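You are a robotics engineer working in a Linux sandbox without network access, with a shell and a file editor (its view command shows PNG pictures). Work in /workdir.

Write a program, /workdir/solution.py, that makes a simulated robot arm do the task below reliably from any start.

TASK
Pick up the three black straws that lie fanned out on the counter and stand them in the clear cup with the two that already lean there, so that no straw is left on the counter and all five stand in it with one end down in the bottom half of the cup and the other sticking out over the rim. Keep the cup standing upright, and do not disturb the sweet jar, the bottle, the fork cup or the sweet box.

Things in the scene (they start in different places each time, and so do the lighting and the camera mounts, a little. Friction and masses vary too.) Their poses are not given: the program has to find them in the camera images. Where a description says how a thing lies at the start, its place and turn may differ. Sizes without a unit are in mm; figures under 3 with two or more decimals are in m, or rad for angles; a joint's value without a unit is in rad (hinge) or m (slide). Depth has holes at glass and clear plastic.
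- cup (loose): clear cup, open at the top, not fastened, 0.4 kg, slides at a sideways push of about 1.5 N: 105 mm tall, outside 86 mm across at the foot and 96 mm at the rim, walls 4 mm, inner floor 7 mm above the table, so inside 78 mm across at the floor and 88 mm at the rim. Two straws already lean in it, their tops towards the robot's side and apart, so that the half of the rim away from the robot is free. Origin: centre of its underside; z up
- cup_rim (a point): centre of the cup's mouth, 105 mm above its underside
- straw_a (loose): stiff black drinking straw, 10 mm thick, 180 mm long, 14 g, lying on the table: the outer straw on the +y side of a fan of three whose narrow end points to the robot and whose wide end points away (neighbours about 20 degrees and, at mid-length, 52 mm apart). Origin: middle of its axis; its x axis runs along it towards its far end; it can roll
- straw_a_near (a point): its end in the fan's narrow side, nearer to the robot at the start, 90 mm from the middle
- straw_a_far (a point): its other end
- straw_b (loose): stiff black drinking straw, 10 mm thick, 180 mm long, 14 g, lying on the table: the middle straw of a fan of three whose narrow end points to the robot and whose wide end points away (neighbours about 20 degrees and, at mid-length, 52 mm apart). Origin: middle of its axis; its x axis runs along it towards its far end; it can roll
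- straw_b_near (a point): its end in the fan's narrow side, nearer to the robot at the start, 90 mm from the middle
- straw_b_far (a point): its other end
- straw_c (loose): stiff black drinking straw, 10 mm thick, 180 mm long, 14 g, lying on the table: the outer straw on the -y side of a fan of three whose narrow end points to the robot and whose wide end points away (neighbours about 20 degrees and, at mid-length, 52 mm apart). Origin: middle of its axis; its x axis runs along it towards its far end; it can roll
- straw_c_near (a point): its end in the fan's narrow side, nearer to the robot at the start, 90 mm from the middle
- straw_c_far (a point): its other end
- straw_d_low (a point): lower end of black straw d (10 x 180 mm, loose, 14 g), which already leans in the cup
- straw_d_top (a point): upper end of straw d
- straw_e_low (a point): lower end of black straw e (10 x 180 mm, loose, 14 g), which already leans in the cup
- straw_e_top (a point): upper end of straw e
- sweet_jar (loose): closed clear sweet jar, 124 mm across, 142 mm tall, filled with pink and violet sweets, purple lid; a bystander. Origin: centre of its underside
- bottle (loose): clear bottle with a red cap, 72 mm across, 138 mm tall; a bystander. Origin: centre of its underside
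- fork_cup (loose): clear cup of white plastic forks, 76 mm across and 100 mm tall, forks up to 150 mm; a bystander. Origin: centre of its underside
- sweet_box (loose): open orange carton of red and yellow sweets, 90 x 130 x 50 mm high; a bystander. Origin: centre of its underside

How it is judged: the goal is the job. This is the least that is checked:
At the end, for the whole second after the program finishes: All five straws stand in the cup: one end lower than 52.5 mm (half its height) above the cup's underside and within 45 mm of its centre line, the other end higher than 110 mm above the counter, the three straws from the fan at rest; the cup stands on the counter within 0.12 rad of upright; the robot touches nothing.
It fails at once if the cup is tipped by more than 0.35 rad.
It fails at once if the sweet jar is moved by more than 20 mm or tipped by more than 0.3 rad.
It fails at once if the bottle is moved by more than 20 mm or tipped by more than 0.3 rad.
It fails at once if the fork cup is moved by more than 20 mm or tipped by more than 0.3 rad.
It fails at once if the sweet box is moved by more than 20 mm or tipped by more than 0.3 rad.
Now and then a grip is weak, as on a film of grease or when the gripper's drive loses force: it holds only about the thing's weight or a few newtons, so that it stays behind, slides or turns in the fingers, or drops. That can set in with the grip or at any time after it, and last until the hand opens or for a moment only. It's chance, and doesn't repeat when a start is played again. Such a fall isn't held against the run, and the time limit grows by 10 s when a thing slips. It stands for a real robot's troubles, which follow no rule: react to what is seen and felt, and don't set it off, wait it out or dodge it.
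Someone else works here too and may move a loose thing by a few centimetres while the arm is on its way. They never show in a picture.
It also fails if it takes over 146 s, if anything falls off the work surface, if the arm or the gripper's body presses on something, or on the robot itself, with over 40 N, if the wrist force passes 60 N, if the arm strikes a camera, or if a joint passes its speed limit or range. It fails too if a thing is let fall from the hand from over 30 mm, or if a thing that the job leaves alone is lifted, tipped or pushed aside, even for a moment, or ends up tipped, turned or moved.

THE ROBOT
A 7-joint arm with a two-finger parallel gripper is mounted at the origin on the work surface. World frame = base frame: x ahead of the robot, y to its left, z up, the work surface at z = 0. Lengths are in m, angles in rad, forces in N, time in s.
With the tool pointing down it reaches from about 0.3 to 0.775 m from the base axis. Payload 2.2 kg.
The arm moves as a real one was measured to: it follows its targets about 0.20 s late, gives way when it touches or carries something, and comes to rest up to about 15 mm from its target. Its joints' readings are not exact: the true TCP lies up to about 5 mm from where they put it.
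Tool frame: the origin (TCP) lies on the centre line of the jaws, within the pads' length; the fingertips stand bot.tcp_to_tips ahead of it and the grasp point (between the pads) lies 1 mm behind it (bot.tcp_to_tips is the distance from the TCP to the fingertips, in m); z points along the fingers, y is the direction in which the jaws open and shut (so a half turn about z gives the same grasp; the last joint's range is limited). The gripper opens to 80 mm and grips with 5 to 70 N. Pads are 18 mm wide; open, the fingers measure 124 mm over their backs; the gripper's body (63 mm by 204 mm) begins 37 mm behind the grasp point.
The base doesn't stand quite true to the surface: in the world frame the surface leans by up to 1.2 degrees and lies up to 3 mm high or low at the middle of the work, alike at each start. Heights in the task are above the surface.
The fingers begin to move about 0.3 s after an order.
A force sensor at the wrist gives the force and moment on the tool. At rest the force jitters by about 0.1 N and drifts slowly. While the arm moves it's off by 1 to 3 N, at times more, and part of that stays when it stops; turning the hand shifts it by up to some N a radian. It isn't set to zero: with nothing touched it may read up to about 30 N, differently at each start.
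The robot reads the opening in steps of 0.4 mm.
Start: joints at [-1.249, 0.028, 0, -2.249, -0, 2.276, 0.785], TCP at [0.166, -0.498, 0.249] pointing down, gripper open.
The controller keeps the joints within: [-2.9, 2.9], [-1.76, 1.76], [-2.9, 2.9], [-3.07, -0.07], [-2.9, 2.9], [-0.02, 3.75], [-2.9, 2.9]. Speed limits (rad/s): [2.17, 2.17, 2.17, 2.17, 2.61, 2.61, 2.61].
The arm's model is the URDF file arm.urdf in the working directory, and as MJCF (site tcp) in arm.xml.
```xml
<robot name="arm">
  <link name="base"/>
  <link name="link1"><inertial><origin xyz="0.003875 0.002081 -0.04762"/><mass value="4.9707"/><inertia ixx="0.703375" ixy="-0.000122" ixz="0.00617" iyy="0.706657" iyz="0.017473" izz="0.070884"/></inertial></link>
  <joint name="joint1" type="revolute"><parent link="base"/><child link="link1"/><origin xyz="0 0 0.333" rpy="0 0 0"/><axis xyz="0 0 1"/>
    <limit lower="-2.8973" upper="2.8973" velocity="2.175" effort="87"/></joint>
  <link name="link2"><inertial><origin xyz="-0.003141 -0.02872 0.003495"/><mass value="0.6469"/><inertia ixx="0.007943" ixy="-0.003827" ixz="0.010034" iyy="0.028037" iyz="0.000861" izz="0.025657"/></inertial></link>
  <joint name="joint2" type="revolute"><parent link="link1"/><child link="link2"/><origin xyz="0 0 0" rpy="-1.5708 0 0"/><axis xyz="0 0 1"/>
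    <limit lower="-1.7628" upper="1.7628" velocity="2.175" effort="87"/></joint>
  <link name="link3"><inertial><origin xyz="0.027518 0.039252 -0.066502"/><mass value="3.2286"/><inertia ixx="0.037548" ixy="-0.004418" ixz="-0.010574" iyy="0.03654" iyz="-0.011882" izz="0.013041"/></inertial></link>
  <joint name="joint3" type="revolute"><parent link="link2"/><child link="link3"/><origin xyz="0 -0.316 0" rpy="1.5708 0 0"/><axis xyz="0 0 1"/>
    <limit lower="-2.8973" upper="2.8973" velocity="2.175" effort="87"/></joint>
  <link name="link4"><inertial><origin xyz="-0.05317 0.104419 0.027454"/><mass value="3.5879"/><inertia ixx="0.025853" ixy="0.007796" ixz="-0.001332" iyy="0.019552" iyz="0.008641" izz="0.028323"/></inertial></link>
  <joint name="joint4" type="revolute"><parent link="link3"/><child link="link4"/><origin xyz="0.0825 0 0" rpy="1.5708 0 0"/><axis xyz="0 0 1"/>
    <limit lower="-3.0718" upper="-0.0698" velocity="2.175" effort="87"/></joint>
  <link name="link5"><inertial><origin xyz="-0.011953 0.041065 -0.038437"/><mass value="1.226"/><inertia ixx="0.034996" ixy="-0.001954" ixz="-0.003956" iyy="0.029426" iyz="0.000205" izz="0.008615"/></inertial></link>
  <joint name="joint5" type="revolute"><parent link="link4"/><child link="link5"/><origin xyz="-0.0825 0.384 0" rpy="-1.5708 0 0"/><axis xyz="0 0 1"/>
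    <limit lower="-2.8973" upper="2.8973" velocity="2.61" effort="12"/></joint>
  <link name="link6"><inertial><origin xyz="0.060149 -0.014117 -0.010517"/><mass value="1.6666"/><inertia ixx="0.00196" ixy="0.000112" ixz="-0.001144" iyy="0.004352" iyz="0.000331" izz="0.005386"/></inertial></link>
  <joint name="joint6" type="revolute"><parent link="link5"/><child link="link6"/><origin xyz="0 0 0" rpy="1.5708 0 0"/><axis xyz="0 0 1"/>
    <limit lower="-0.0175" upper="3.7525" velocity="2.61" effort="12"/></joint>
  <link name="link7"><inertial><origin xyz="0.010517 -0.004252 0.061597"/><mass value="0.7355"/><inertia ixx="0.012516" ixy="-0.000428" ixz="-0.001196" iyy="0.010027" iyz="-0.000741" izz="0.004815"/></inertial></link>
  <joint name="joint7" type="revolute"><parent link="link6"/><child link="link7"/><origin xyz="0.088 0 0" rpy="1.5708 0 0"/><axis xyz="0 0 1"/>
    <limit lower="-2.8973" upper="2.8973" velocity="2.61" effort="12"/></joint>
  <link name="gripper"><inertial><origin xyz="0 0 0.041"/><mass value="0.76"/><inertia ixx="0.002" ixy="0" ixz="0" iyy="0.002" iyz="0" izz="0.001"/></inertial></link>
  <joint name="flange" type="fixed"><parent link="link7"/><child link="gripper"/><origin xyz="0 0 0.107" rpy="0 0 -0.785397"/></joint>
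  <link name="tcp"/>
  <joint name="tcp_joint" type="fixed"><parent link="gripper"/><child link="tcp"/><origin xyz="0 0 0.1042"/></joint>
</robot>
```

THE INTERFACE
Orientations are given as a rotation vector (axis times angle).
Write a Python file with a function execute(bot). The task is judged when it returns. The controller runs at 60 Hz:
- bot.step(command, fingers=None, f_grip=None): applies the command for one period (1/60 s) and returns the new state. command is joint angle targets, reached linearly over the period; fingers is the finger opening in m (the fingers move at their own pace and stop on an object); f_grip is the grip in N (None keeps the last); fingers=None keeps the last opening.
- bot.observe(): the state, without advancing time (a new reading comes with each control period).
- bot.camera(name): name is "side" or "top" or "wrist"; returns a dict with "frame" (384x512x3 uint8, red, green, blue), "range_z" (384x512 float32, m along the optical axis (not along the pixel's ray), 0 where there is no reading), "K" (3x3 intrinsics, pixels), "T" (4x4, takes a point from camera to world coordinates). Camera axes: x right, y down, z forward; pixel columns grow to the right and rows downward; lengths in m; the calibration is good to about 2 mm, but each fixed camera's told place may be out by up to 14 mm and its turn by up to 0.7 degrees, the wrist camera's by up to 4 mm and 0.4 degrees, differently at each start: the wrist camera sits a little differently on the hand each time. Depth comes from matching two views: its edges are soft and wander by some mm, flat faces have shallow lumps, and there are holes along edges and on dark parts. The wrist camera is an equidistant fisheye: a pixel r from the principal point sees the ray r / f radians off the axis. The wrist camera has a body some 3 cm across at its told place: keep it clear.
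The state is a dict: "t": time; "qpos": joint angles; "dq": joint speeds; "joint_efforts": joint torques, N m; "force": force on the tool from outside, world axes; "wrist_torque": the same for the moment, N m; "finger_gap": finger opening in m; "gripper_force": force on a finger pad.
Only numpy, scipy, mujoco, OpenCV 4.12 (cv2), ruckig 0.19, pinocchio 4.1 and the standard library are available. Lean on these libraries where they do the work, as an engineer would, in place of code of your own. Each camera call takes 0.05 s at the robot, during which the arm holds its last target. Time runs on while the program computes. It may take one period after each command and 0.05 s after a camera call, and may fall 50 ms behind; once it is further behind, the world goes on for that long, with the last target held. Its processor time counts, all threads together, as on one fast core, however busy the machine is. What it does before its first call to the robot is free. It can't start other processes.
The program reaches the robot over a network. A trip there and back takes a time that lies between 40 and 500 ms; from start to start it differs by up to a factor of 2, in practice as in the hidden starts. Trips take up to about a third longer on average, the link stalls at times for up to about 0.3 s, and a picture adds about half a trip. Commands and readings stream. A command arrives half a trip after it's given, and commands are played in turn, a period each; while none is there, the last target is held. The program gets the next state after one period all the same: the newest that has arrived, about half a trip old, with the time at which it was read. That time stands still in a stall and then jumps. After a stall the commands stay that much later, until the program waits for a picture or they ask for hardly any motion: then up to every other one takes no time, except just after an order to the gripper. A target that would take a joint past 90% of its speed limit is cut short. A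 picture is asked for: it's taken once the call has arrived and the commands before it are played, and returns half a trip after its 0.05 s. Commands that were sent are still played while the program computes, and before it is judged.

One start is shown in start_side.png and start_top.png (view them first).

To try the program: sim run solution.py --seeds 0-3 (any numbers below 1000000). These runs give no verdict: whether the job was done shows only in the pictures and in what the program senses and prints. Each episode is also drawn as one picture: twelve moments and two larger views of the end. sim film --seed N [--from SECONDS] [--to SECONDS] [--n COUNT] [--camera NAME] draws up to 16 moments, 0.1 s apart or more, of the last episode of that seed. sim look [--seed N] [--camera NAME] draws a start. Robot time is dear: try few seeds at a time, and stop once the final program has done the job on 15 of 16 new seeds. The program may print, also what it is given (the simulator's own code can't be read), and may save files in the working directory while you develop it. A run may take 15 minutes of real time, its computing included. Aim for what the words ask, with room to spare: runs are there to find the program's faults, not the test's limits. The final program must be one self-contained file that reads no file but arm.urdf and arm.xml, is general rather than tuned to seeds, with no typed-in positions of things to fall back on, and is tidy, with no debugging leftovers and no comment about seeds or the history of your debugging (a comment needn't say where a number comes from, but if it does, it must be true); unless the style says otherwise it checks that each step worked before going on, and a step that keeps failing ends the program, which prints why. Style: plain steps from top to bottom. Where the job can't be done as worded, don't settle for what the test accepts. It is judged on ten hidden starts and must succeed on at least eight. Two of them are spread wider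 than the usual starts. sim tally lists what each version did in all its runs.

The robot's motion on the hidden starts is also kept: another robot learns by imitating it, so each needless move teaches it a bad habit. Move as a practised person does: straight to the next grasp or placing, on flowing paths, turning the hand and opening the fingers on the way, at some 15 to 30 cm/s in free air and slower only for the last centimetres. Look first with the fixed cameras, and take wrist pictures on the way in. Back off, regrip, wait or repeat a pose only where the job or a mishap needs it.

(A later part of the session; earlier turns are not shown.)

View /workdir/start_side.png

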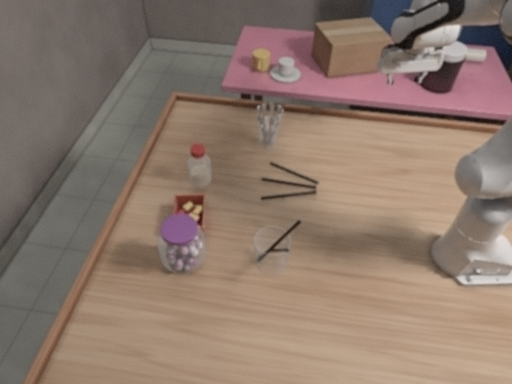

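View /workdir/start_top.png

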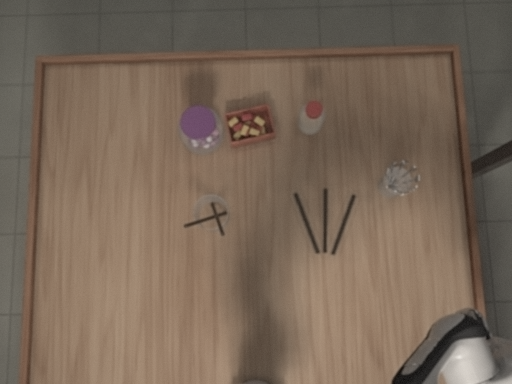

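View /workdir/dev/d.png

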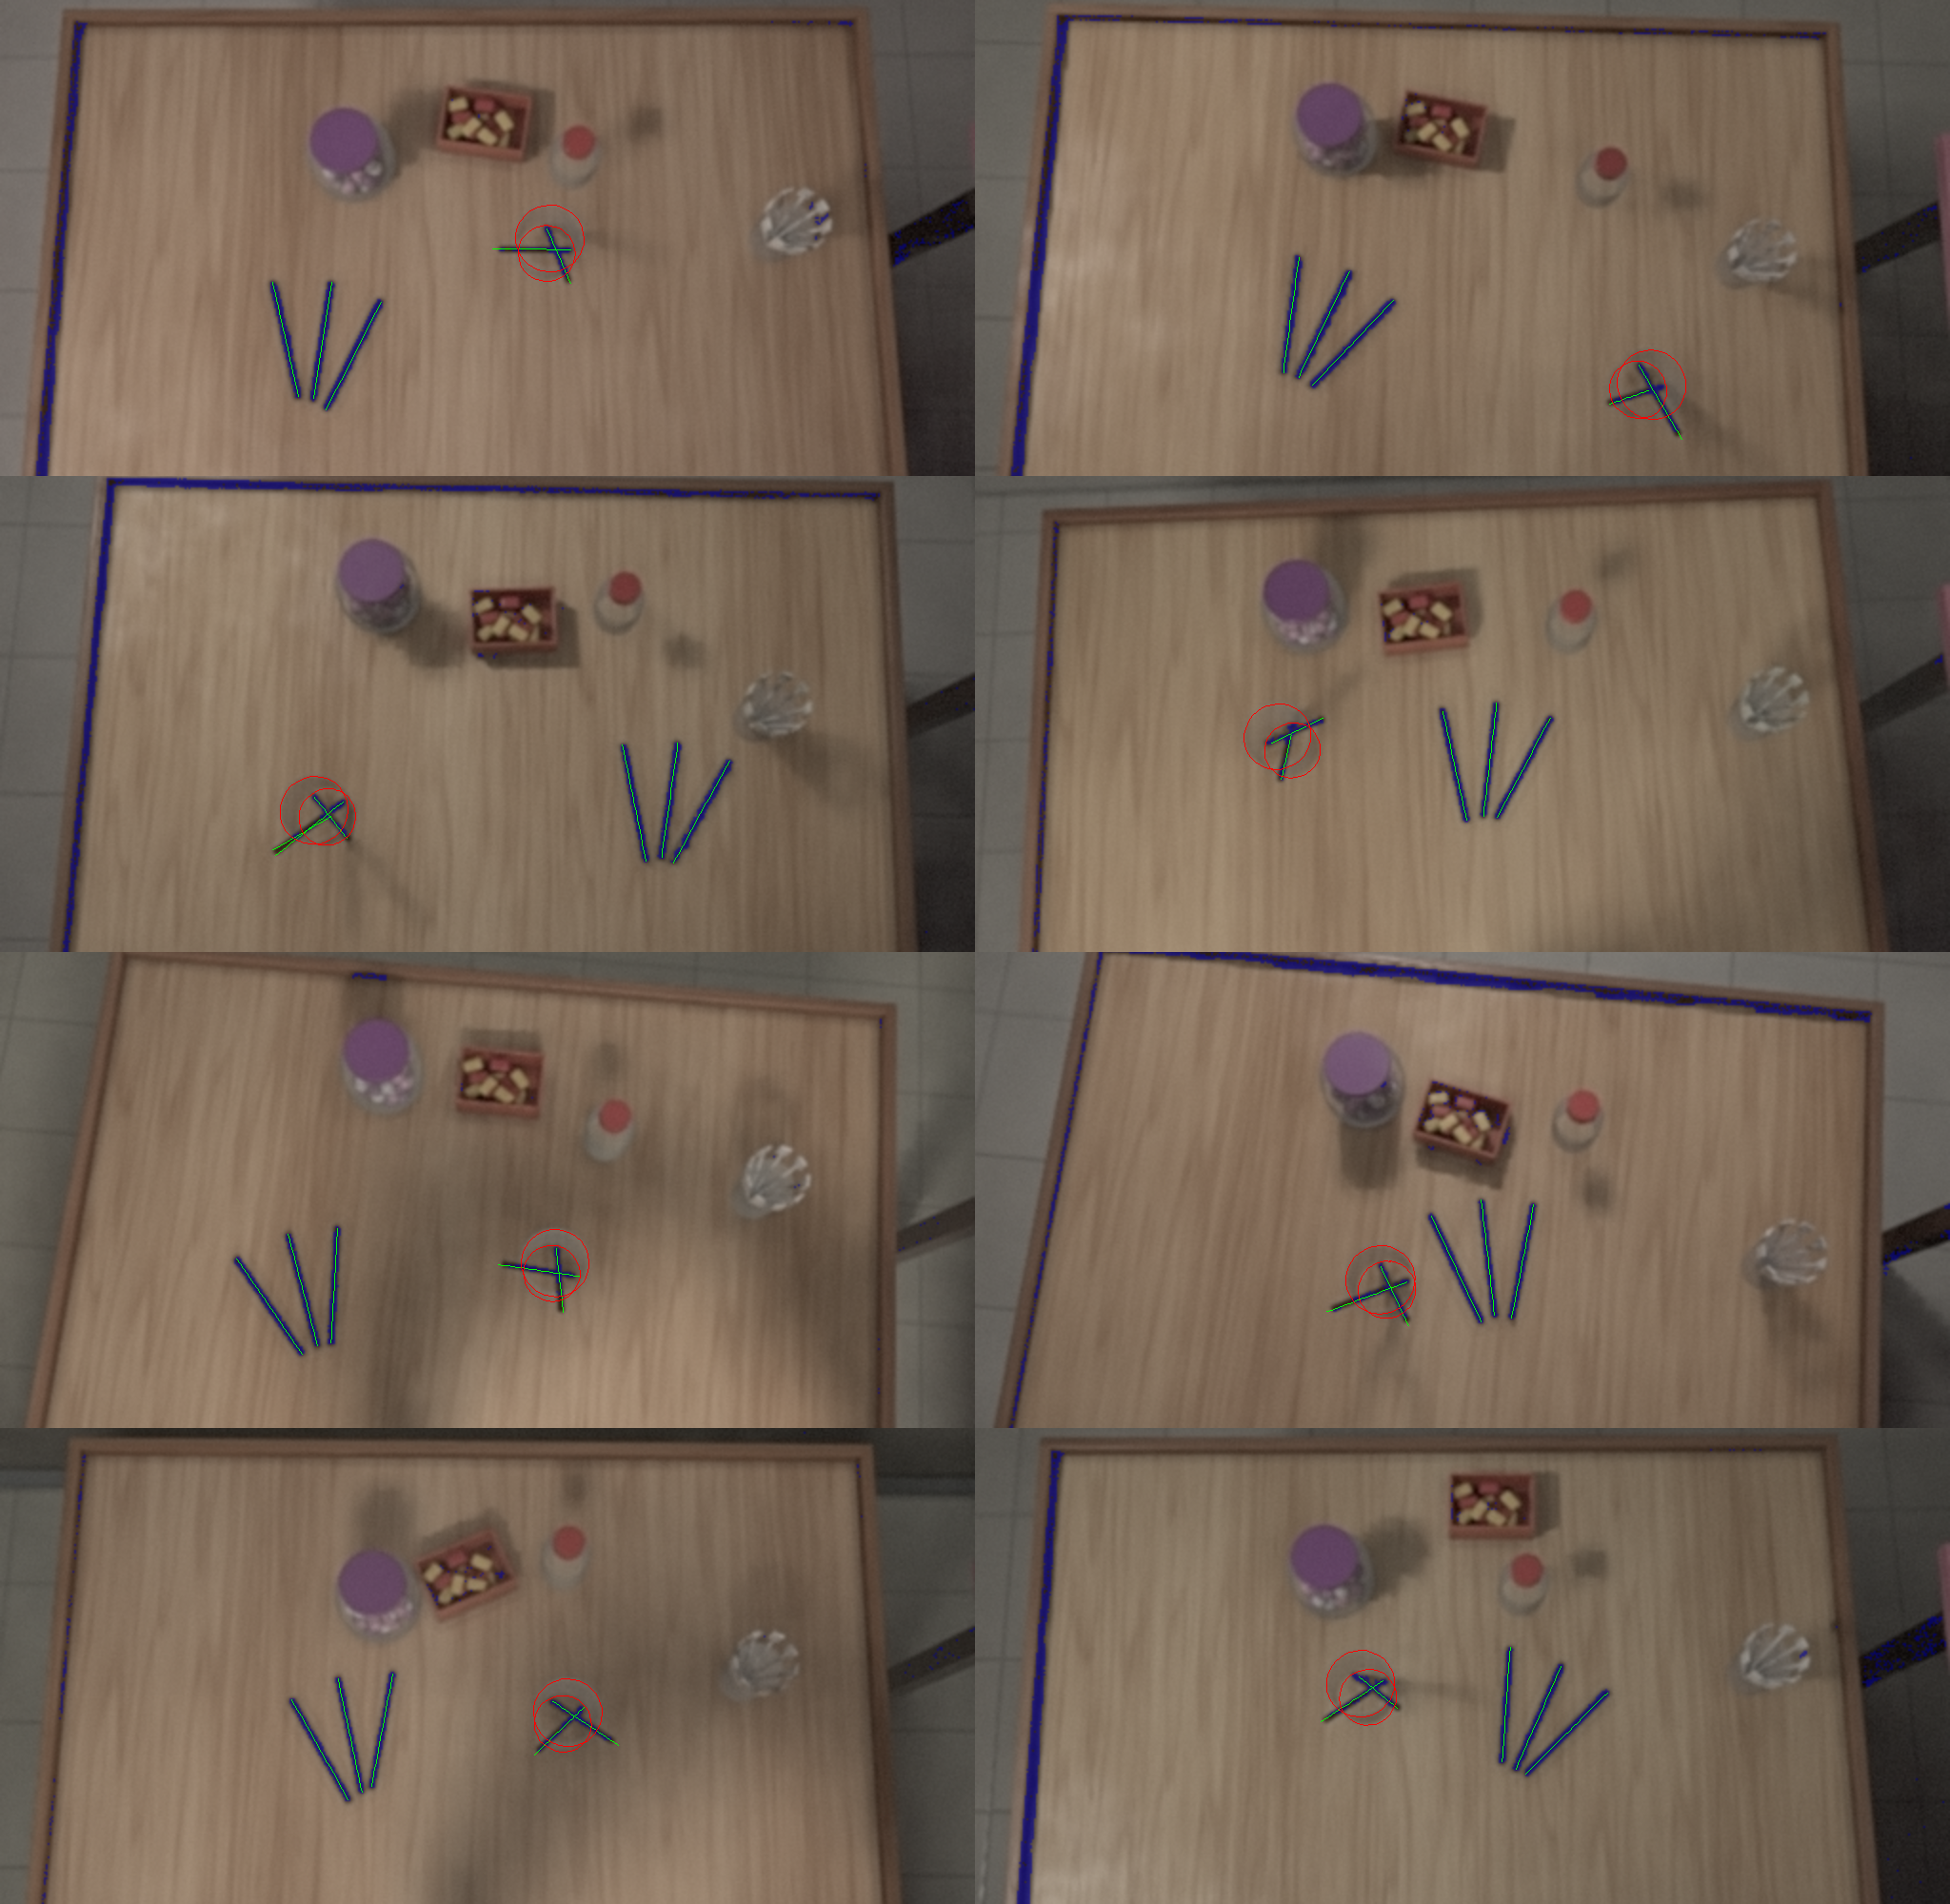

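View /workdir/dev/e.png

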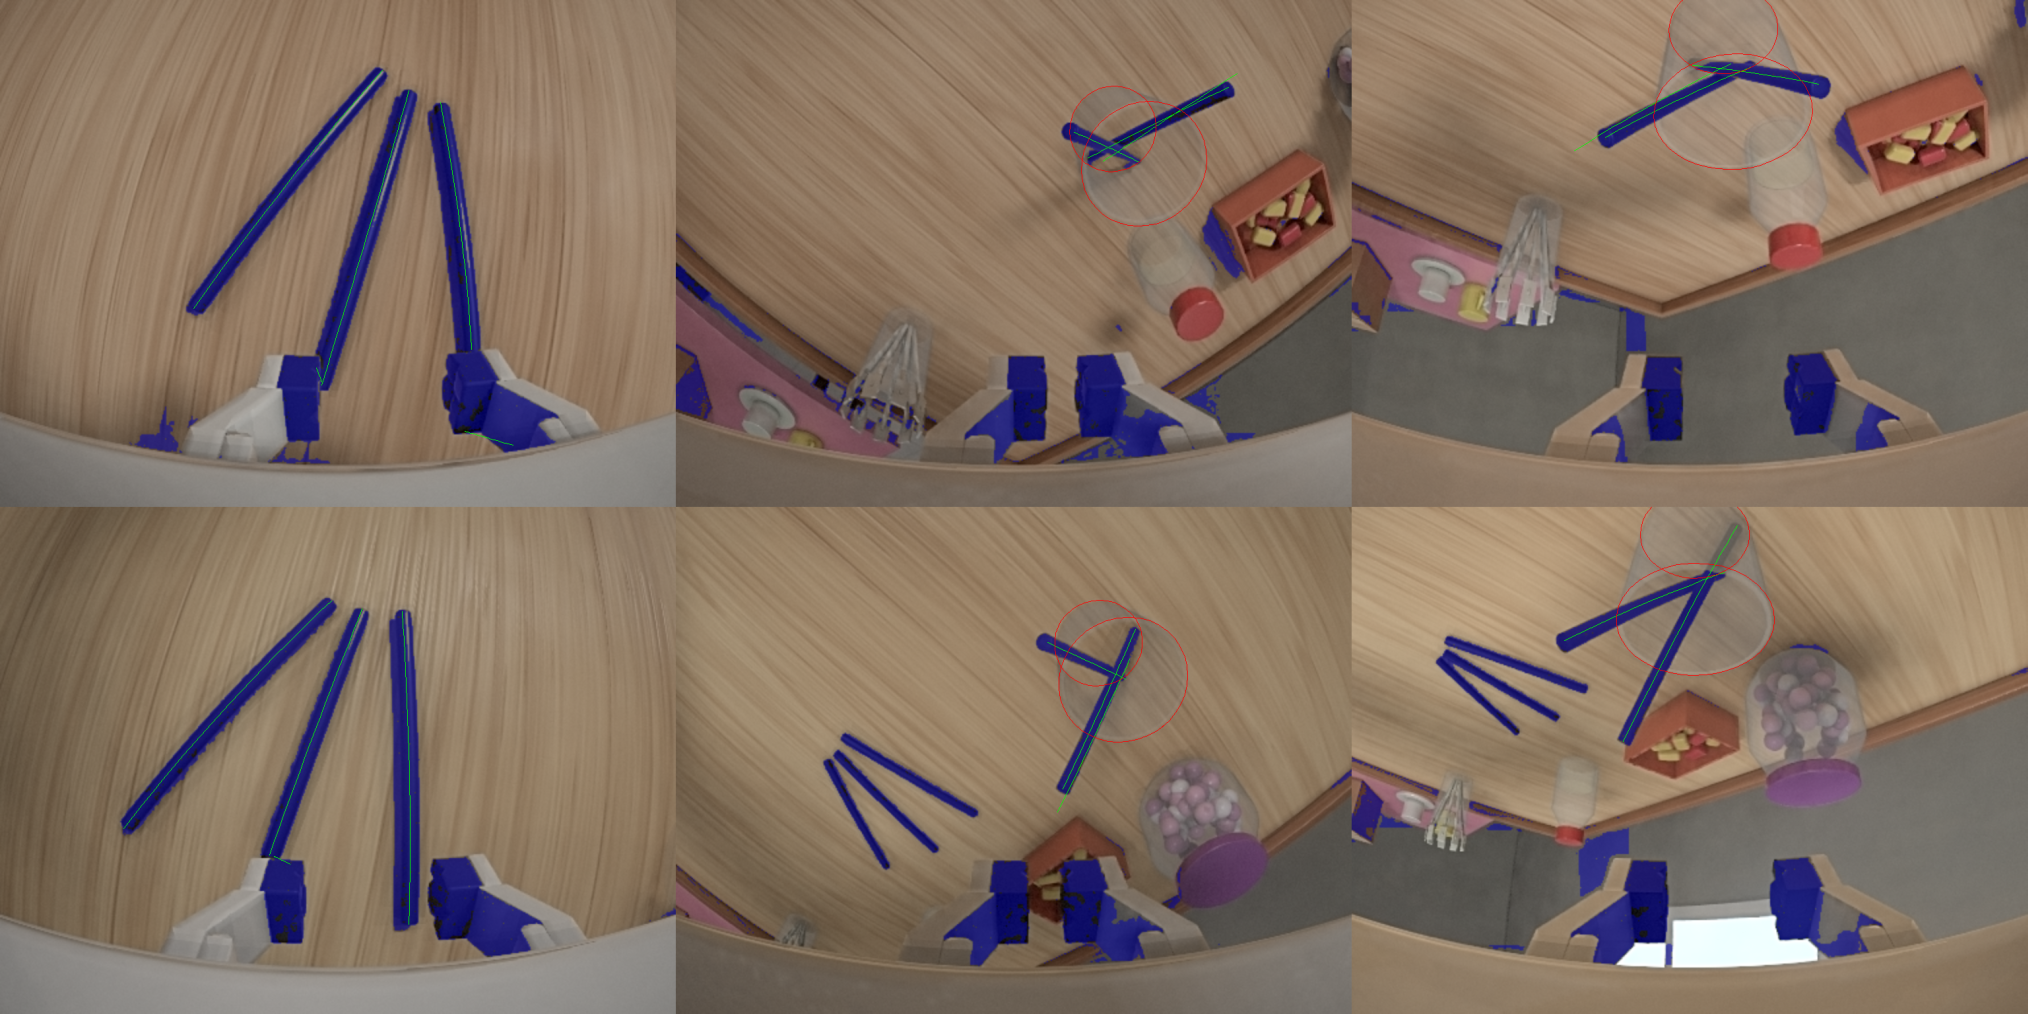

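```bash
cd /workdir; python - <<'E'
s=open('solution.py').read()
s=s.replace('''    def __init__(self, shot, fisheye=False, shift=np.zeros(3)):
        k, pose, depth = shot["K"], shot["T"], shot["range_z"]
''','''    def __init__(self, shot, fisheye=False):
        k, pose, depth = shot["K"], shot["T"], shot["range_z"]
        self.k, self.axes, self.fisheye = k, pose[:3, :3], fisheye
''').replace("pose[:3, 3] + shift","pose[:3, 3]").replace("@ pose[:3, :3].T","@ self.axes.T")
s=s.replace('''        self.fisheye = fisheye

    def height''','''        if fisheye:   # drop the soft edges, whose depth lies between a thing and its background
            box = np.ones((3, 3), np.uint8)
            self.black &= cv2.dilate(depth, box) - cv2.erode(np.where(self.valid, depth, 9), box) < 0.015

    def shift(self, delta):
        self.eye, self.points = self.eye + delta, self.points + delta
        self.plane[2] += delta[2] - delta[:2] @ self.plane[:2]

    def heights_behind(self, points):
        """Height of what the picture shows in the direction of each point; nan if nothing."""
        local = (points - self.eye) @ self.axes
        off_axis = np.linalg.norm(local[:, :2], axis=1) + 1e-9
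        scale = np.arctan2(off_axis, local[:, 2]) / off_axis if self.fisheye else 1 / local[:, 2]
        cols, rows = np.round(local[:, :2] * scale[:, None] * np.diag(self.k)[:2] + self.k[:2, 2]).astype(int).T
        inside = (rows >= 0) & (rows < self.valid.shape[0]) & (cols >= 0) & (cols < self.valid.shape[1])
        rows, cols = rows * inside, cols * inside
        return np.where(inside & self.valid[rows, cols], self.heights[rows, cols], np.nan)

    def height''')
s=s.replace('''    levels = np.array([0, 0.5, 1])[:, None]
    radii = CUP_FOOT_RADIUS + levels * (CUP_RIM_RADIUS - CUP_FOOT_RADIUS)
''','')
s=s[:s.index('def find_loose')]
s+='''def find_loose(view, cup, ignore=False):
    """The straws within reach that do not stand in the cup."""
    reach = np.linalg.norm(view.points[..., :2], axis=-1)
    lowest, shortest = (0.005, 0.08) if view.fisheye else (-0.01, 0.15)
    mask = view.black & (view.heights > lowest) & (view.heights < 0.13) & (reach > 0.2) & (reach < 0.87)
    loose = []
    for straw in fit_segments(view.straw_points(mask & ~np.asarray(ignore)), shortest):
        length, direction = np.linalg.norm(straw[1] - straw[0]), unit(straw[1] - straw[0])
        if length > STRAW_LENGTH + 0.02 or abs(direction[2]) > 0.7 or stands_in(straw, cup):
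            continue
        # Unlike the shadow along the counter's edge, a straw has bare counter on both sides.
        across = unit(np.cross(direction, UP))
        bare = [np.mean(np.abs(view.heights_behind(np.linspace(*straw, 20) + side * across)) < 0.008)
                for side in (-0.02, 0.02)]
        if min(bare) < 0.15:
            continue
        # If one end is hidden, measure from the other.
        in_view = [np.any(view.heights_behind(end + np.outer([0.006, 0.008, 0.010], way)) < view.height(end))
                   for end, way in zip(straw, (-direction, direction))]
        middle = straw.mean(axis=0)
        if length < STRAW_LENGTH - 0.012:
            if in_view[0] == in_view[1]:
                continue
            middle += direction * (STRAW_LENGTH - length) / 2 * (1 if in_view[0] else -1)
        loose.append(middle + np.outer([-0.5, 0.5], direction) * STRAW_LENGTH)
    return loose


def find_bystanders(view, cup):
    """Points that fill everything else that stands on the counter."""
    points, heights = view.points[view.valid], view.heights[view.valid]
    from_cup = np.linalg.norm(points[:, :2] - cup[:2], axis=1)
    straw_like = cv2.dilate(view.black.astype(np.uint8), np.ones((5, 5), np.uint8))[view.valid] > 0
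    keep = ((heights > 0.025) & (heights < 0.19) & ~(straw_like & (from_cup < 0.1)) & (from_cup > 0.055)
            & (np.linalg.norm(points[:, :2], axis=1) > 0.25) & (np.abs(points[:, :2]).max(axis=1) < 1.0))
    cell = 0.015
    cells = tuple(np.round((points[keep, :2] + 1) / cell).astype(int).T)
    tops, counts = np.zeros((2, round(2 / cell) + 2, round(2 / cell) + 2), np.float32)
    np.maximum.at(tops, cells, heights[keep])
    np.add.at(counts, cells, 1)
    tops[counts < 4] = 0
    # The clear bodies, which give no depth, are about a cell wider than the lids and caps on them.
    tops = np.maximum(tops, cv2.dilate(tops * (tops > 0.1), cv2.getStructuringElement(cv2.MORPH_CROSS, (3, 3))))
    return np.array([(i * cell - 1, j * cell - 1, z)
                     for i, j in np.argwhere(tops > 0) for z in np.arange(tops[i, j], 0.01, -0.03)])


def mount_error(local, gap):
    """Where the wrist camera sees the open pads (points in the tool frame), less where they are."""
    x, y, z = local.T
    pads = local[(np.abs(x) < 0.015) & (np.abs(z + 0.005) < 0.01) & (np.abs(np.abs(y) - gap / 2 - 0.004) < 0.012)]
    middle = (np.percentile(pads[pads[:, 1] > 0, 1], 10) + np.percentile(pads[pads[:, 1] < 0, 1], 90)) / 2
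    pads = pads[np.abs(np.abs(pads[:, 1] - middle) - gap / 2 - 0.004) < 0.002]
    return np.array([np.percentile(pads[:, 0], 85) - PAD_HALF_WIDTH, middle, np.percentile(pads[:, 2], 20) - PAD_TOP])


def find_held(view, pos, rot, length):
    """The straw in the fingers as (tail, tip) in the tool frame, given how far it should stick out."""
    local = (view.points - pos) @ rot
    reach = np.linalg.norm(local, axis=-1)
    mask = view.black & (np.abs(local[..., 1]) < 0.009) & (reach > 0.022) & (reach < 0.18) & (local[..., 2] > -0.015)
    for segment in fit_segments((view.straw_points(mask) - pos) @ rot, shortest=0.03, limit=3):
        direction = unit((segment[1] - segment[0]) * [1, 0, 1])
        direction *= np.sign(direction @ segment.mean(axis=0))
        nearest = (segment[0] - (segment[0] @ direction) * direction) * [1, 0, 1]
        if np.linalg.norm(nearest) < 0.016:
            return nearest + np.outer([length - STRAW_LENGTH, length], direction)
    return None


class Scene:
    """What is known about the counter. Looks keep it up to date."""

    def __init__(self, arm):
        self.arm = arm
        self.mount = np.zeros(3)
        self.offset = None    # the top camera's error, as measured by the wrist camera
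        top = View(arm.picture("top"))
        tops = top.points[top.black & (top.heights > 0.07) & (top.heights < 0.19)][:2000]
        if len(tops) == 0:
            raise Mishap("no straws are seen standing in a cup")
        crowd = np.sum(np.linalg.norm(tops[:, None] - tops, axis=2) < 0.08, axis=1)
        self.cup = find_cup(top, np.median(tops[crowd > 0.6 * crowd.max()], axis=0), 0.08)
        if self.cup is None:
            raise Mishap("the cup is not seen")
        level = self.cup[2] * UP
        self.bystanders = find_bystanders(top, self.cup)
        self.standing = [straw - level for straw in find_standing(top, self.cup)]
        self.loose = [straw - top.on_counter(straw) * UP for straw in find_loose(top, self.cup)]
        self.cup = self.cup - level

    def wrist_view(self, fingers_open=False):
        view = View(self.arm.picture("wrist"), fisheye=True)
        pos, rot = self.arm.pose()
        if fingers_open:
            self.mount = mount_error((view.points[view.valid] - pos) @ rot, self.arm.gap)
        view.shift(-rot @ self.mount)
        return view, pos, rot

    def align(self, seen):
        """Shift what the top camera saw by its error, given the loose straws seen from the wrist."""
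        if self.offset is None and seen:
            known = np.mean(self.loose, axis=1)
            shifts = (np.mean(seen, axis=1)[:, None] - known).reshape(-1, 3)
            votes = np.sum(np.linalg.norm(shifts[:, None] - shifts, axis=2) < 0.008, axis=1)
            best = np.argmax(votes - np.linalg.norm(shifts, axis=1))
            self.offset = shifts[best] * (np.linalg.norm(shifts[best]) < 0.04)
            self.cup, self.bystanders = self.cup + self.offset, self.bystanders + self.offset
            self.loose = [straw + self.offset for straw in self.loose]
            self.standing = [straw + self.offset for straw in self.standing]

    def survey(self):
        """Look for loose straws with both fixed cameras."""
        self.loose = []
        for name in ("top", "side"):
            view = View(self.arm.picture(name))
            for straw in find_loose(view, self.cup):
                straw = straw - view.on_counter(straw) * UP
                if name == "top" and self.offset is not None:
                    straw = straw + self.offset
                if all(mismatch(straw, other) > 0.045 for other in self.loose):
                    self.loose.append(straw)

    def cup_points(self):
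        ring = heading(np.linspace(0, 2 * np.pi, 24, endpoint=False)) * CUP_RIM_RADIUS
        walls = [self.cup + ring + z * UP for z in np.linspace(CUP_HEIGHT, 0.01, 5)]
        straws = points_along(self.standing)
        return np.vstack(walls + [straws[straws[:, 2] > self.cup[2] + CUP_HEIGHT]])

    def obstacles(self):
        return np.vstack([self.bystanders, self.cup_points()])


def mismatch(straw, other):
    """Distance between the ends of two straws, whichever way round fits better."""
    return min(np.linalg.norm(straw - ends, axis=1).mean() for ends in (other, other[::-1]))


# ---------------------------------------------------------------- planning

Grasp = namedtuple("Grasp", "straw pos rot back opening")
TAIL = 0.017             # length of straw left behind the pads
APPROACH = 0.11          # from the look at a straw to its grasp
ENTRY_HEIGHT = 0.20      # of the straw's tip, where it joins its line into the cup
ARM_BALLS = [(7, (0, 0, 0), 0.06), (6, (0, 0, 0), 0.07), (5, (0, 0.08, -0.02), 0.06), (5, (0, 0.04, -0.13), 0.065)]


def hand_clearance(pos, rot, points, opening):
    """Distance of the hand, at one pose or many, from the nearest point."""
    if len(points) == 0:
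        return np.ones(pos.shape[:-1])
    boxes = np.array([   # centre and half size
        [(0, 0, -0.002), (0.0105, opening / 2 + 0.015, 0.010)],    # fingertips
        [(0, 0, -0.026), (0.012, opening / 2 + 0.024, 0.014)],     # fingers
        [(0, 0, -0.073), (0.032, 0.102, 0.035)],                   # body
        [(0.057, -0.009, -0.084), (0.027, 0.019, 0.019)],          # camera
        [(0, 0.02, -0.135), (0.046, 0.07, 0.03)]])                 # wrist
    local = (points - pos[..., None, :]) @ rot
    outside = np.maximum(np.abs(local[..., None, :] - boxes[:, 0]) - boxes[:, 1], 0)
    return np.sqrt(np.einsum("...i,...i", outside, outside).min(axis=(-1, -2)))


def clearance(q, points, opening, held=None):
    """Distance of the hand, the forearm and any straw held from the nearest point."""
    pos, rot = forward(q)
    points = points[np.sum((points - pos) ** 2, axis=1) < 0.45 ** 2]
    if len(points) == 0:
        return 1.0
    balls = [(DATA.oMi[joint].act(np.array(centre, float)), radius) for joint, centre, radius in ARM_BALLS]
    if held is not None:
        balls += [(pos + rot @ point, 0.008) for point in np.linspace(*held, 8)]
    gaps = [np.sqrt(np.sum((points - centre) ** 2, axis=1).min()) - radius for centre, radius in balls]
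    return min(hand_clearance(pos, rot, points, opening), *gaps)


def shortfall(value, wanted, scale):
    return (np.maximum(wanted - value, 0) / scale) ** 2


def route(q_from, q_to, points, opening, held=None):
    """Joint waypoints from one posture to another: direct if that is clear, else over the top."""
    wanted = min(0.04, *(clearance(q, points, opening, held) - 0.005 for q in (q_from, q_to)))
    best, best_gap = None, -np.inf
    for heights in ((0, 0), (0.2, 0), (0, 0.2), (0.2, 0.2), (0.27, 0), (0, 0.27), (0.27, 0.27), (0.35, 0.35)):
        vias = []
        for q, height in zip((q_from, q_to), heights):
            pos, rot = forward(q)
            vias += [inverse(np.append(pos[:2], height), rot, q, 0.07)] if pos[2] < height else []
        corners = [q_from] + [q for q in vias if q is not None] + [q_to]
        path = [q for a, b in zip(corners, corners[1:]) for q in np.linspace(a, b, 3 + int(5 * effort(a, b)))[1:]]
        gap = min(clearance(q, points, opening, held) for q in path)
        if gap > best_gap:
            best, best_gap = path, gap
        if gap >= wanted:
            break
    return best


def grasp_options(straws, scene):
    """Ways to pinch the straws near an end, as (cost, grasp), cheapest first."""
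    obstacles = scene.obstacles()
    options = []
    for straw in straws:
        near = obstacles[np.linalg.norm(obstacles - straw.mean(axis=0), axis=1) < 0.36]
        neighbours = points_along([other for other in scene.loose if mismatch(other, straw) > 0.004], 37)
        for ends in (straw, straw[::-1]):
            direction = unit(ends[1] - ends[0])
            for pitch in np.radians([30, 22, 14, 5]):
                rot = pitched(direction, pitch)
                # The pads' lowest corner comes down level with the straw's underside.
                drop = PAD_HALF_WIDTH * np.sin(pitch) + PAD_TIP * np.cos(pitch)
                pos = ends[0] + TAIL * direction + (drop - STRAW_RADIUS) * UP
                squeeze, opening = min(
                    (shortfall(hand_clearance(pos, rot, neighbours, width) - STRAW_RADIUS, 0.006, 0.003) + extra, width)
                    for width, extra in ((OPENING, 0), (0.026, 1)))
                for back, extra in ((-rot[:, 2], 0), (UP, 0.2)):
                    gap = hand_clearance(pos + np.outer(np.linspace(0, APPROACH, 4), back), rot, near, opening).min()
                    if gap > 0.004:
                        cost = shortfall(pitch, np.radians(30), np.radians(12)) + shortfall(gap, 0.035, 0.009)
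                        options.append((cost + squeeze + extra, Grasp(ends, pos, rot, back, opening)))
    return sorted(options, key=lambda option: option[0])


def choose_grasp(q_now, scene):
    """The best grasp of any loose straw, and the posture from which to look at it."""
    obstacles = scene.obstacles()
    best, best_cost = None, np.inf
    for cost, grasp in grasp_options(scene.loose, scene):
        if cost > best_cost - 0.5:
            break
        for q in postures(grasp.pos, grasp.rot):
            way_out = straight(q, grasp.pos + APPROACH * grasp.back, grasp.rot)
            if way_out is not None:
                total = (cost + 0.3 * effort(q_now, way_out[-1]) + q[2] ** 2
                         + shortfall(clearance(q, obstacles, grasp.opening), 0.02, 0.005))
                if total < best_cost:
                    best, best_cost = (grasp, way_out[-1]), total
    if best is None:
        raise Mishap("no loose straw can be reached with room for the hand")
    return best


def insertion_options(scene, held):
    """For each side of the cup the hand may take, the best final pose: (cost, bearing, pos, rot)."""
    floor = scene.cup + (CUP_FLOOR + 0.004) * UP
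    tips, mouths = grid(0.031, 0.006), grid(0.034, 0.006)
    tips, mouths = np.repeat(tips, len(mouths), axis=0), np.tile(mouths, (len(tips), 1))
    room = np.minimum(CUP_FOOT_RADIUS - np.linalg.norm(tips, axis=1),
                      CUP_RIM_RADIUS - np.linalg.norm(mouths, axis=1)) - CUP_WALL - STRAW_RADIUS
    tips = floor + tips
    downs = unit(tips - (scene.cup + CUP_HEIGHT * UP + mouths))
    if scene.standing:
        room = np.minimum(room, line_distance(points_along(scene.standing), tips, downs).min(axis=1) - 2 * STRAW_RADIUS)
    # A straw that is let go already leaning has less far to topple.
    line_cost = shortfall(room, 0.010, 0.003) + shortfall(np.arccos(-downs[:, 2]), np.radians(18), np.radians(10))

    along = unit(held[1] - held[0])
    in_tool = np.column_stack([along, [0, 1, 0], np.cross(along, [0, 1, 0])])
    cup_points = scene.cup_points()
    cup_points = cup_points[cup_points[:, 2] > scene.cup[2] + 0.09]
    options = []
    for bearing in np.radians(np.arange(0, 360, 15)):
        level = np.cross(heading(bearing), UP)
        across = unit(level - (downs @ level)[:, None] * downs)
        rots = np.stack([downs, across, np.cross(downs, across)], axis=2) @ in_tool.T
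        cost = (line_cost + shortfall(-np.arccos(-rots[:, 2, 2]), -np.radians(38), np.radians(15))
                + (across[:, 2] / 0.25) ** 2)
        few = np.argsort(cost)[:30]
        places = tips[few] - rots[few] @ held[1]
        cost = cost[few] + shortfall(hand_clearance(places, rots[few], cup_points, 0.03) - STRAW_RADIUS, 0.018, 0.005)
        best = np.argmin(cost)
        options.append((cost[best], bearing, places[best], rots[few[best]]))
    return sorted(options, key=lambda option: option[0])


def insertion_legs(q, pos, rot, held):
    """Paths from q to above the cup, into its mouth and down to the final pose, or None."""
    down = rot @ unit(held[1] - held[0])
    legs = []
    for rise in (ENTRY_HEIGHT - CUP_FLOOR, 0.06, 0):
        legs.append(straight(q, pos + down * rise / down[2], rot))
        if legs[-1] is None:
            return None
        q = legs[-1][-1]
    return legs


def choose_insertion(scene, held, q_now, starts):
    """The best (start, legs) into the cup; starts(bearing) lists the postures it may begin from."""
    best, best_cost = None, np.inf
    for cost, bearing, pos, rot in insertion_options(scene, held):
        if cost > best_cost - 0.4:
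            break
        for start in starts(bearing):
            legs = insertion_legs(start, pos, rot, held)
            if legs is not None:
                end = legs[-1][-1]
                gap = clearance(end, scene.bystanders, 0.03)
                total = cost + 0.8 * (effort(q_now, start) + effort(start, end)) + shortfall(gap, 0.035, 0.008)
                if gap > 0.008 and total < best_cost:
                    best, best_cost = (start, legs), total
    if best is None:
        raise Mishap("no way into the cup is within reach")
    return best


def cup_lookouts(scene, bearing, pos_now):
    """Postures above the cup, a little to one side so that the held straw does not hide it."""
    rot = pitched(heading(bearing), np.radians(-15))
    side = rot[:, 1] * np.sign(rot[:, 1] @ (pos_now - scene.cup))
    return postures(scene.cup + 0.32 * UP + 0.07 * side + 0.01 * heading(bearing), rot)


# ---------------------------------------------------------------- the steps

def holding(arm):
    return 0.005 < arm.gap < 0.014


def approach_straw(arm, scene, way_out):
    """Go to just above the best straw and look again. Returns the corrected grasp and its path."""
    grasp, lookout = choose_grasp(way_out[-1] if way_out else arm.q, scene)
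    onward = route(way_out[-1] if way_out else arm.q, lookout, scene.obstacles(), grasp.opening)
    arm.opening = arm.opening if way_out else grasp.opening
    arm.move((way_out, NEAR_SPEED), (onward, FREE_SPEED))

    view, pos, rot = scene.wrist_view(fingers_open=True)
    local = (view.points - pos) @ rot
    seen = find_loose(view, scene.cup, ignore=(local[..., 2] < 0.02) & (np.abs(local[..., 0]) < 0.04))
    scene.align(seen)
    for straw in seen:
        if scene.loose:
            nearest = np.argmin([mismatch(straw, known) for known in scene.loose])
            if mismatch(straw, scene.loose[nearest]) < 0.07 and not any(scene.loose[nearest] is s for s in seen):
                scene.loose.pop(nearest)
        scene.loose.append(straw)

    options = [(cost + 60 * np.linalg.norm(option.pos - grasp.pos), option)
               for cost, option in grasp_options(seen, scene) if option.rot[:, 1] @ grasp.rot[:, 1] > 0.6]
    for _, option in sorted(options, key=lambda option: option[0]):
        above = straight(arm.q, option.pos + 0.045 * option.back, option.rot)
        down = above and straight(above[-1], option.pos - 0.002 * UP, option.rot)
        if down:
            return option, above, down
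    raise Mishap("the straw is not where it was seen")


def pinch(arm, scene, grasp, above, down):
    """Set the fingertips on the counter astride the straw and close them."""
    arm.opening = grasp.opening
    arm.move((above, NEAR_SPEED), (down, LAST_SPEED))
    arm.hold(1.2, until=arm.at_rest)
    if not arm.hold(1.0, until=lambda: (arm.pose()[0] - grasp.pos)[2] < 0.002):
        raise Mishap("the fingers did not get down to the counter")
    arm.opening = 0.0
    arm.hold(2.5, until=lambda: arm.gap < 0.014 and arm.state["gripper_force"] > 0.5 * GRIP or arm.gap < 0.004,
             learn=False)
    if not holding(arm):
        raise Mishap("the fingers missed the straw")
    scene.loose = [straw for straw in scene.loose if mismatch(straw, grasp.straw) > 0.004]
    pos, rot = arm.pose()
    direction = unit((grasp.straw[1] - grasp.straw[0]) @ rot * [1, 0, 1])
    return (grasp.straw[0] - pos) @ rot * [1, 0, 1] + np.outer([0, STRAW_LENGTH], direction)


def carry(arm, scene, held, lift):
    """Take the straw to above the cup."""
    q = lift[-1]
    lookout, _ = choose_insertion(scene, held, q, lambda bearing: cup_lookouts(scene, bearing, forward(q)[0]))
    onward = route(q, lookout, scene.obstacles(), 0.01, held)
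    if not arm.move((lift, NEAR_SPEED), (onward, FREE_SPEED), stop_if=lambda: not holding(arm)):
        raise Mishap("the straw slipped out of the fingers")


def look_into_cup(arm, scene, held):
    """Measure the cup, the straws in it and how the straw lies in the fingers."""
    view, pos, rot = scene.wrist_view()
    if not holding(arm):
        raise Mishap("the straw slipped out of the fingers")
    seen = find_held(view, pos, rot, held[1] @ unit(held[1] - held[0]))
    cup = find_cup(view, scene.cup, 0.075)
    if seen is None or cup is None:
        raise Mishap("the cup or the held straw is not in view")
    scene.cup = cup
    scene.standing = find_standing(view, cup, ignore=np.abs((view.points - pos) @ rot[:, 1]) + (view.heights < 0.14) < 0.009)
    return seen


def insert(arm, scene, held):
    """Slide the straw down to the cup's floor, check it and let go. Returns the way out."""
    _, (over, into, down) = choose_insertion(scene, held, arm.q, lambda bearing: [arm.q])
    if not arm.move((over, FREE_SPEED), (into, 0.13), (down, LAST_SPEED), stop_if=lambda: not holding(arm)):
        raise Mishap("the straw slipped out of the fingers")
    view, pos, rot = scene.wrist_view()
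    seen = find_held(view, pos, rot, held[1] @ unit(held[1] - held[0]))
    tail, tip = pos + held @ rot.T
    arm.opening = 0.03
    arm.hold(0.6, learn=False)
    lean = unit((tail - tip) * [1, 1, 0])
    scene.standing.append(np.array([tip, tip + STRAW_LENGTH * (0.57 * lean + 0.82 * UP)]))
    pos, rot = forward(arm.q)
    return straight(arm.q, pos - 0.06 * rot[:, 2] + 0.03 * UP, rot) or into[::-1]


def execute(bot):
    arm = Arm(bot)
    scene = Scene(arm)
    way_out = []
    while scene.loose:
        grasp, above, down = approach_straw(arm, scene, way_out)
        held = pinch(arm, scene, grasp, above, down)
        carry(arm, scene, held, down[-2::-1] + above[::-1])
        held = look_into_cup(arm, scene, held)
        way_out = insert(arm, scene, held)
    arm.move((way_out, NEAR_SPEED))
    view, _, _ = scene.wrist_view()
    print(len(find_standing(view, scene.cup)))
    scene.survey()
    print(len(scene.loose))
'''
open('solution.py','w').write(s)
E
cat > dev/v2.py <<'E'
import sys; sys.path.insert(0,'.')
import pickle,glob,time
from solution import *
np.set_printoptions(precision=3,suppress=True,linewidth=170)
class A:
    def __init__(s,d):s.d=d
    def picture(s,n):return s.d[n]
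for f in sorted(glob.glob('data/g*.pkl')):
    d=pickle.load(open(f,'rb'));t=time.process_time();sc=Scene(A(d));q=d['s']['qpos'];print(f,sc.cup,len(sc.loose),len(sc.standing),len(sc.bystanders),time.process_time()-t)
    while sc.loose:
        t=time.process_time();g,lo=choose_grasp(q,sc);t1=time.process_time();r=route(q,lo,sc.obstacles(),.036);t2=time.process_time()
        sc.loose=[s for s in sc.loose if mismatch(s,g.straw)>.004]
        held=(g.straw-g.pos)@g.rot
        look,legs=choose_insertion(sc,held,lo,lambda b:cup_lookouts(sc,b,g.pos));t3=time.process_time()
        q=legs[-1][-1];p,R=forward(q);tail,tip=p+held@R.T;dn=unit(tip-tail)
        print('  grasp',g.pos,'pitch %.0f far %d gap %.3f op %.3f'%(np.degrees(np.arccos(-g.rot[2,2])),g.rot[0,0]<0,clearance(postures(g.pos,g.rot)[0],sc.obstacles(),.036),g.opening),lo,'\n     ins bearing %.0f tilt %.0f lean %.0f room %.3f hand %.3f by %.3f'%(np.degrees(np.arctan2(-R[1,2],-R[0,2])),np.degrees(np.arccos(-R[2,2])),np.degrees(np.arccos(-dn[2])),line_distance(points_along(sc.standing),tip[None],dn[None]).min()-.01,hand_clearance(p,R,sc.cup_points(),.03),clearance(q,sc.bystanders,.03)),q,'t %.2f %.2f %.2f'%(t1-t,t2-t1,t3-t2))
        sc.standing.append(np.array([tip,tip+.18*(.57*unit((tail-tip)*[1,1,0])+.82*UP)]))
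        q=straight(q,p-.06*R[:,2]+.03*UP,R)[-1]
E
OMP_NUM_THREADS=1 python dev/v2.py
```

```text
Traceback (most recent call last):
  File "/workdir/dev/v2.py", line 9, in <module>
    d=pickle.load(open(f,'rb'));t=time.process_time();sc=Scene(A(d));q=d['s']['qpos'];print(f,sc.cup,len(sc.loose),len(sc.standing),len(sc.bystanders),time.process_time()-t)
                                                         ~~~~~^^^^^^
  File "/workdir/solution.py", line 460, in __init__
    self.loose = [straw - top.on_counter(straw) * UP for straw in find_loose(top, self.cup)]
                          ~~~~~~~~~~~~~~^^^^^^^
  File "/workdir/solution.py", line 275, in on_counter
    return point - self.height(point) * UP
                   ~~~~~~~~~~~~~~~~~~~^~~~
ValueError: operands could not be broadcast together with shapes (2,) (3,)
```

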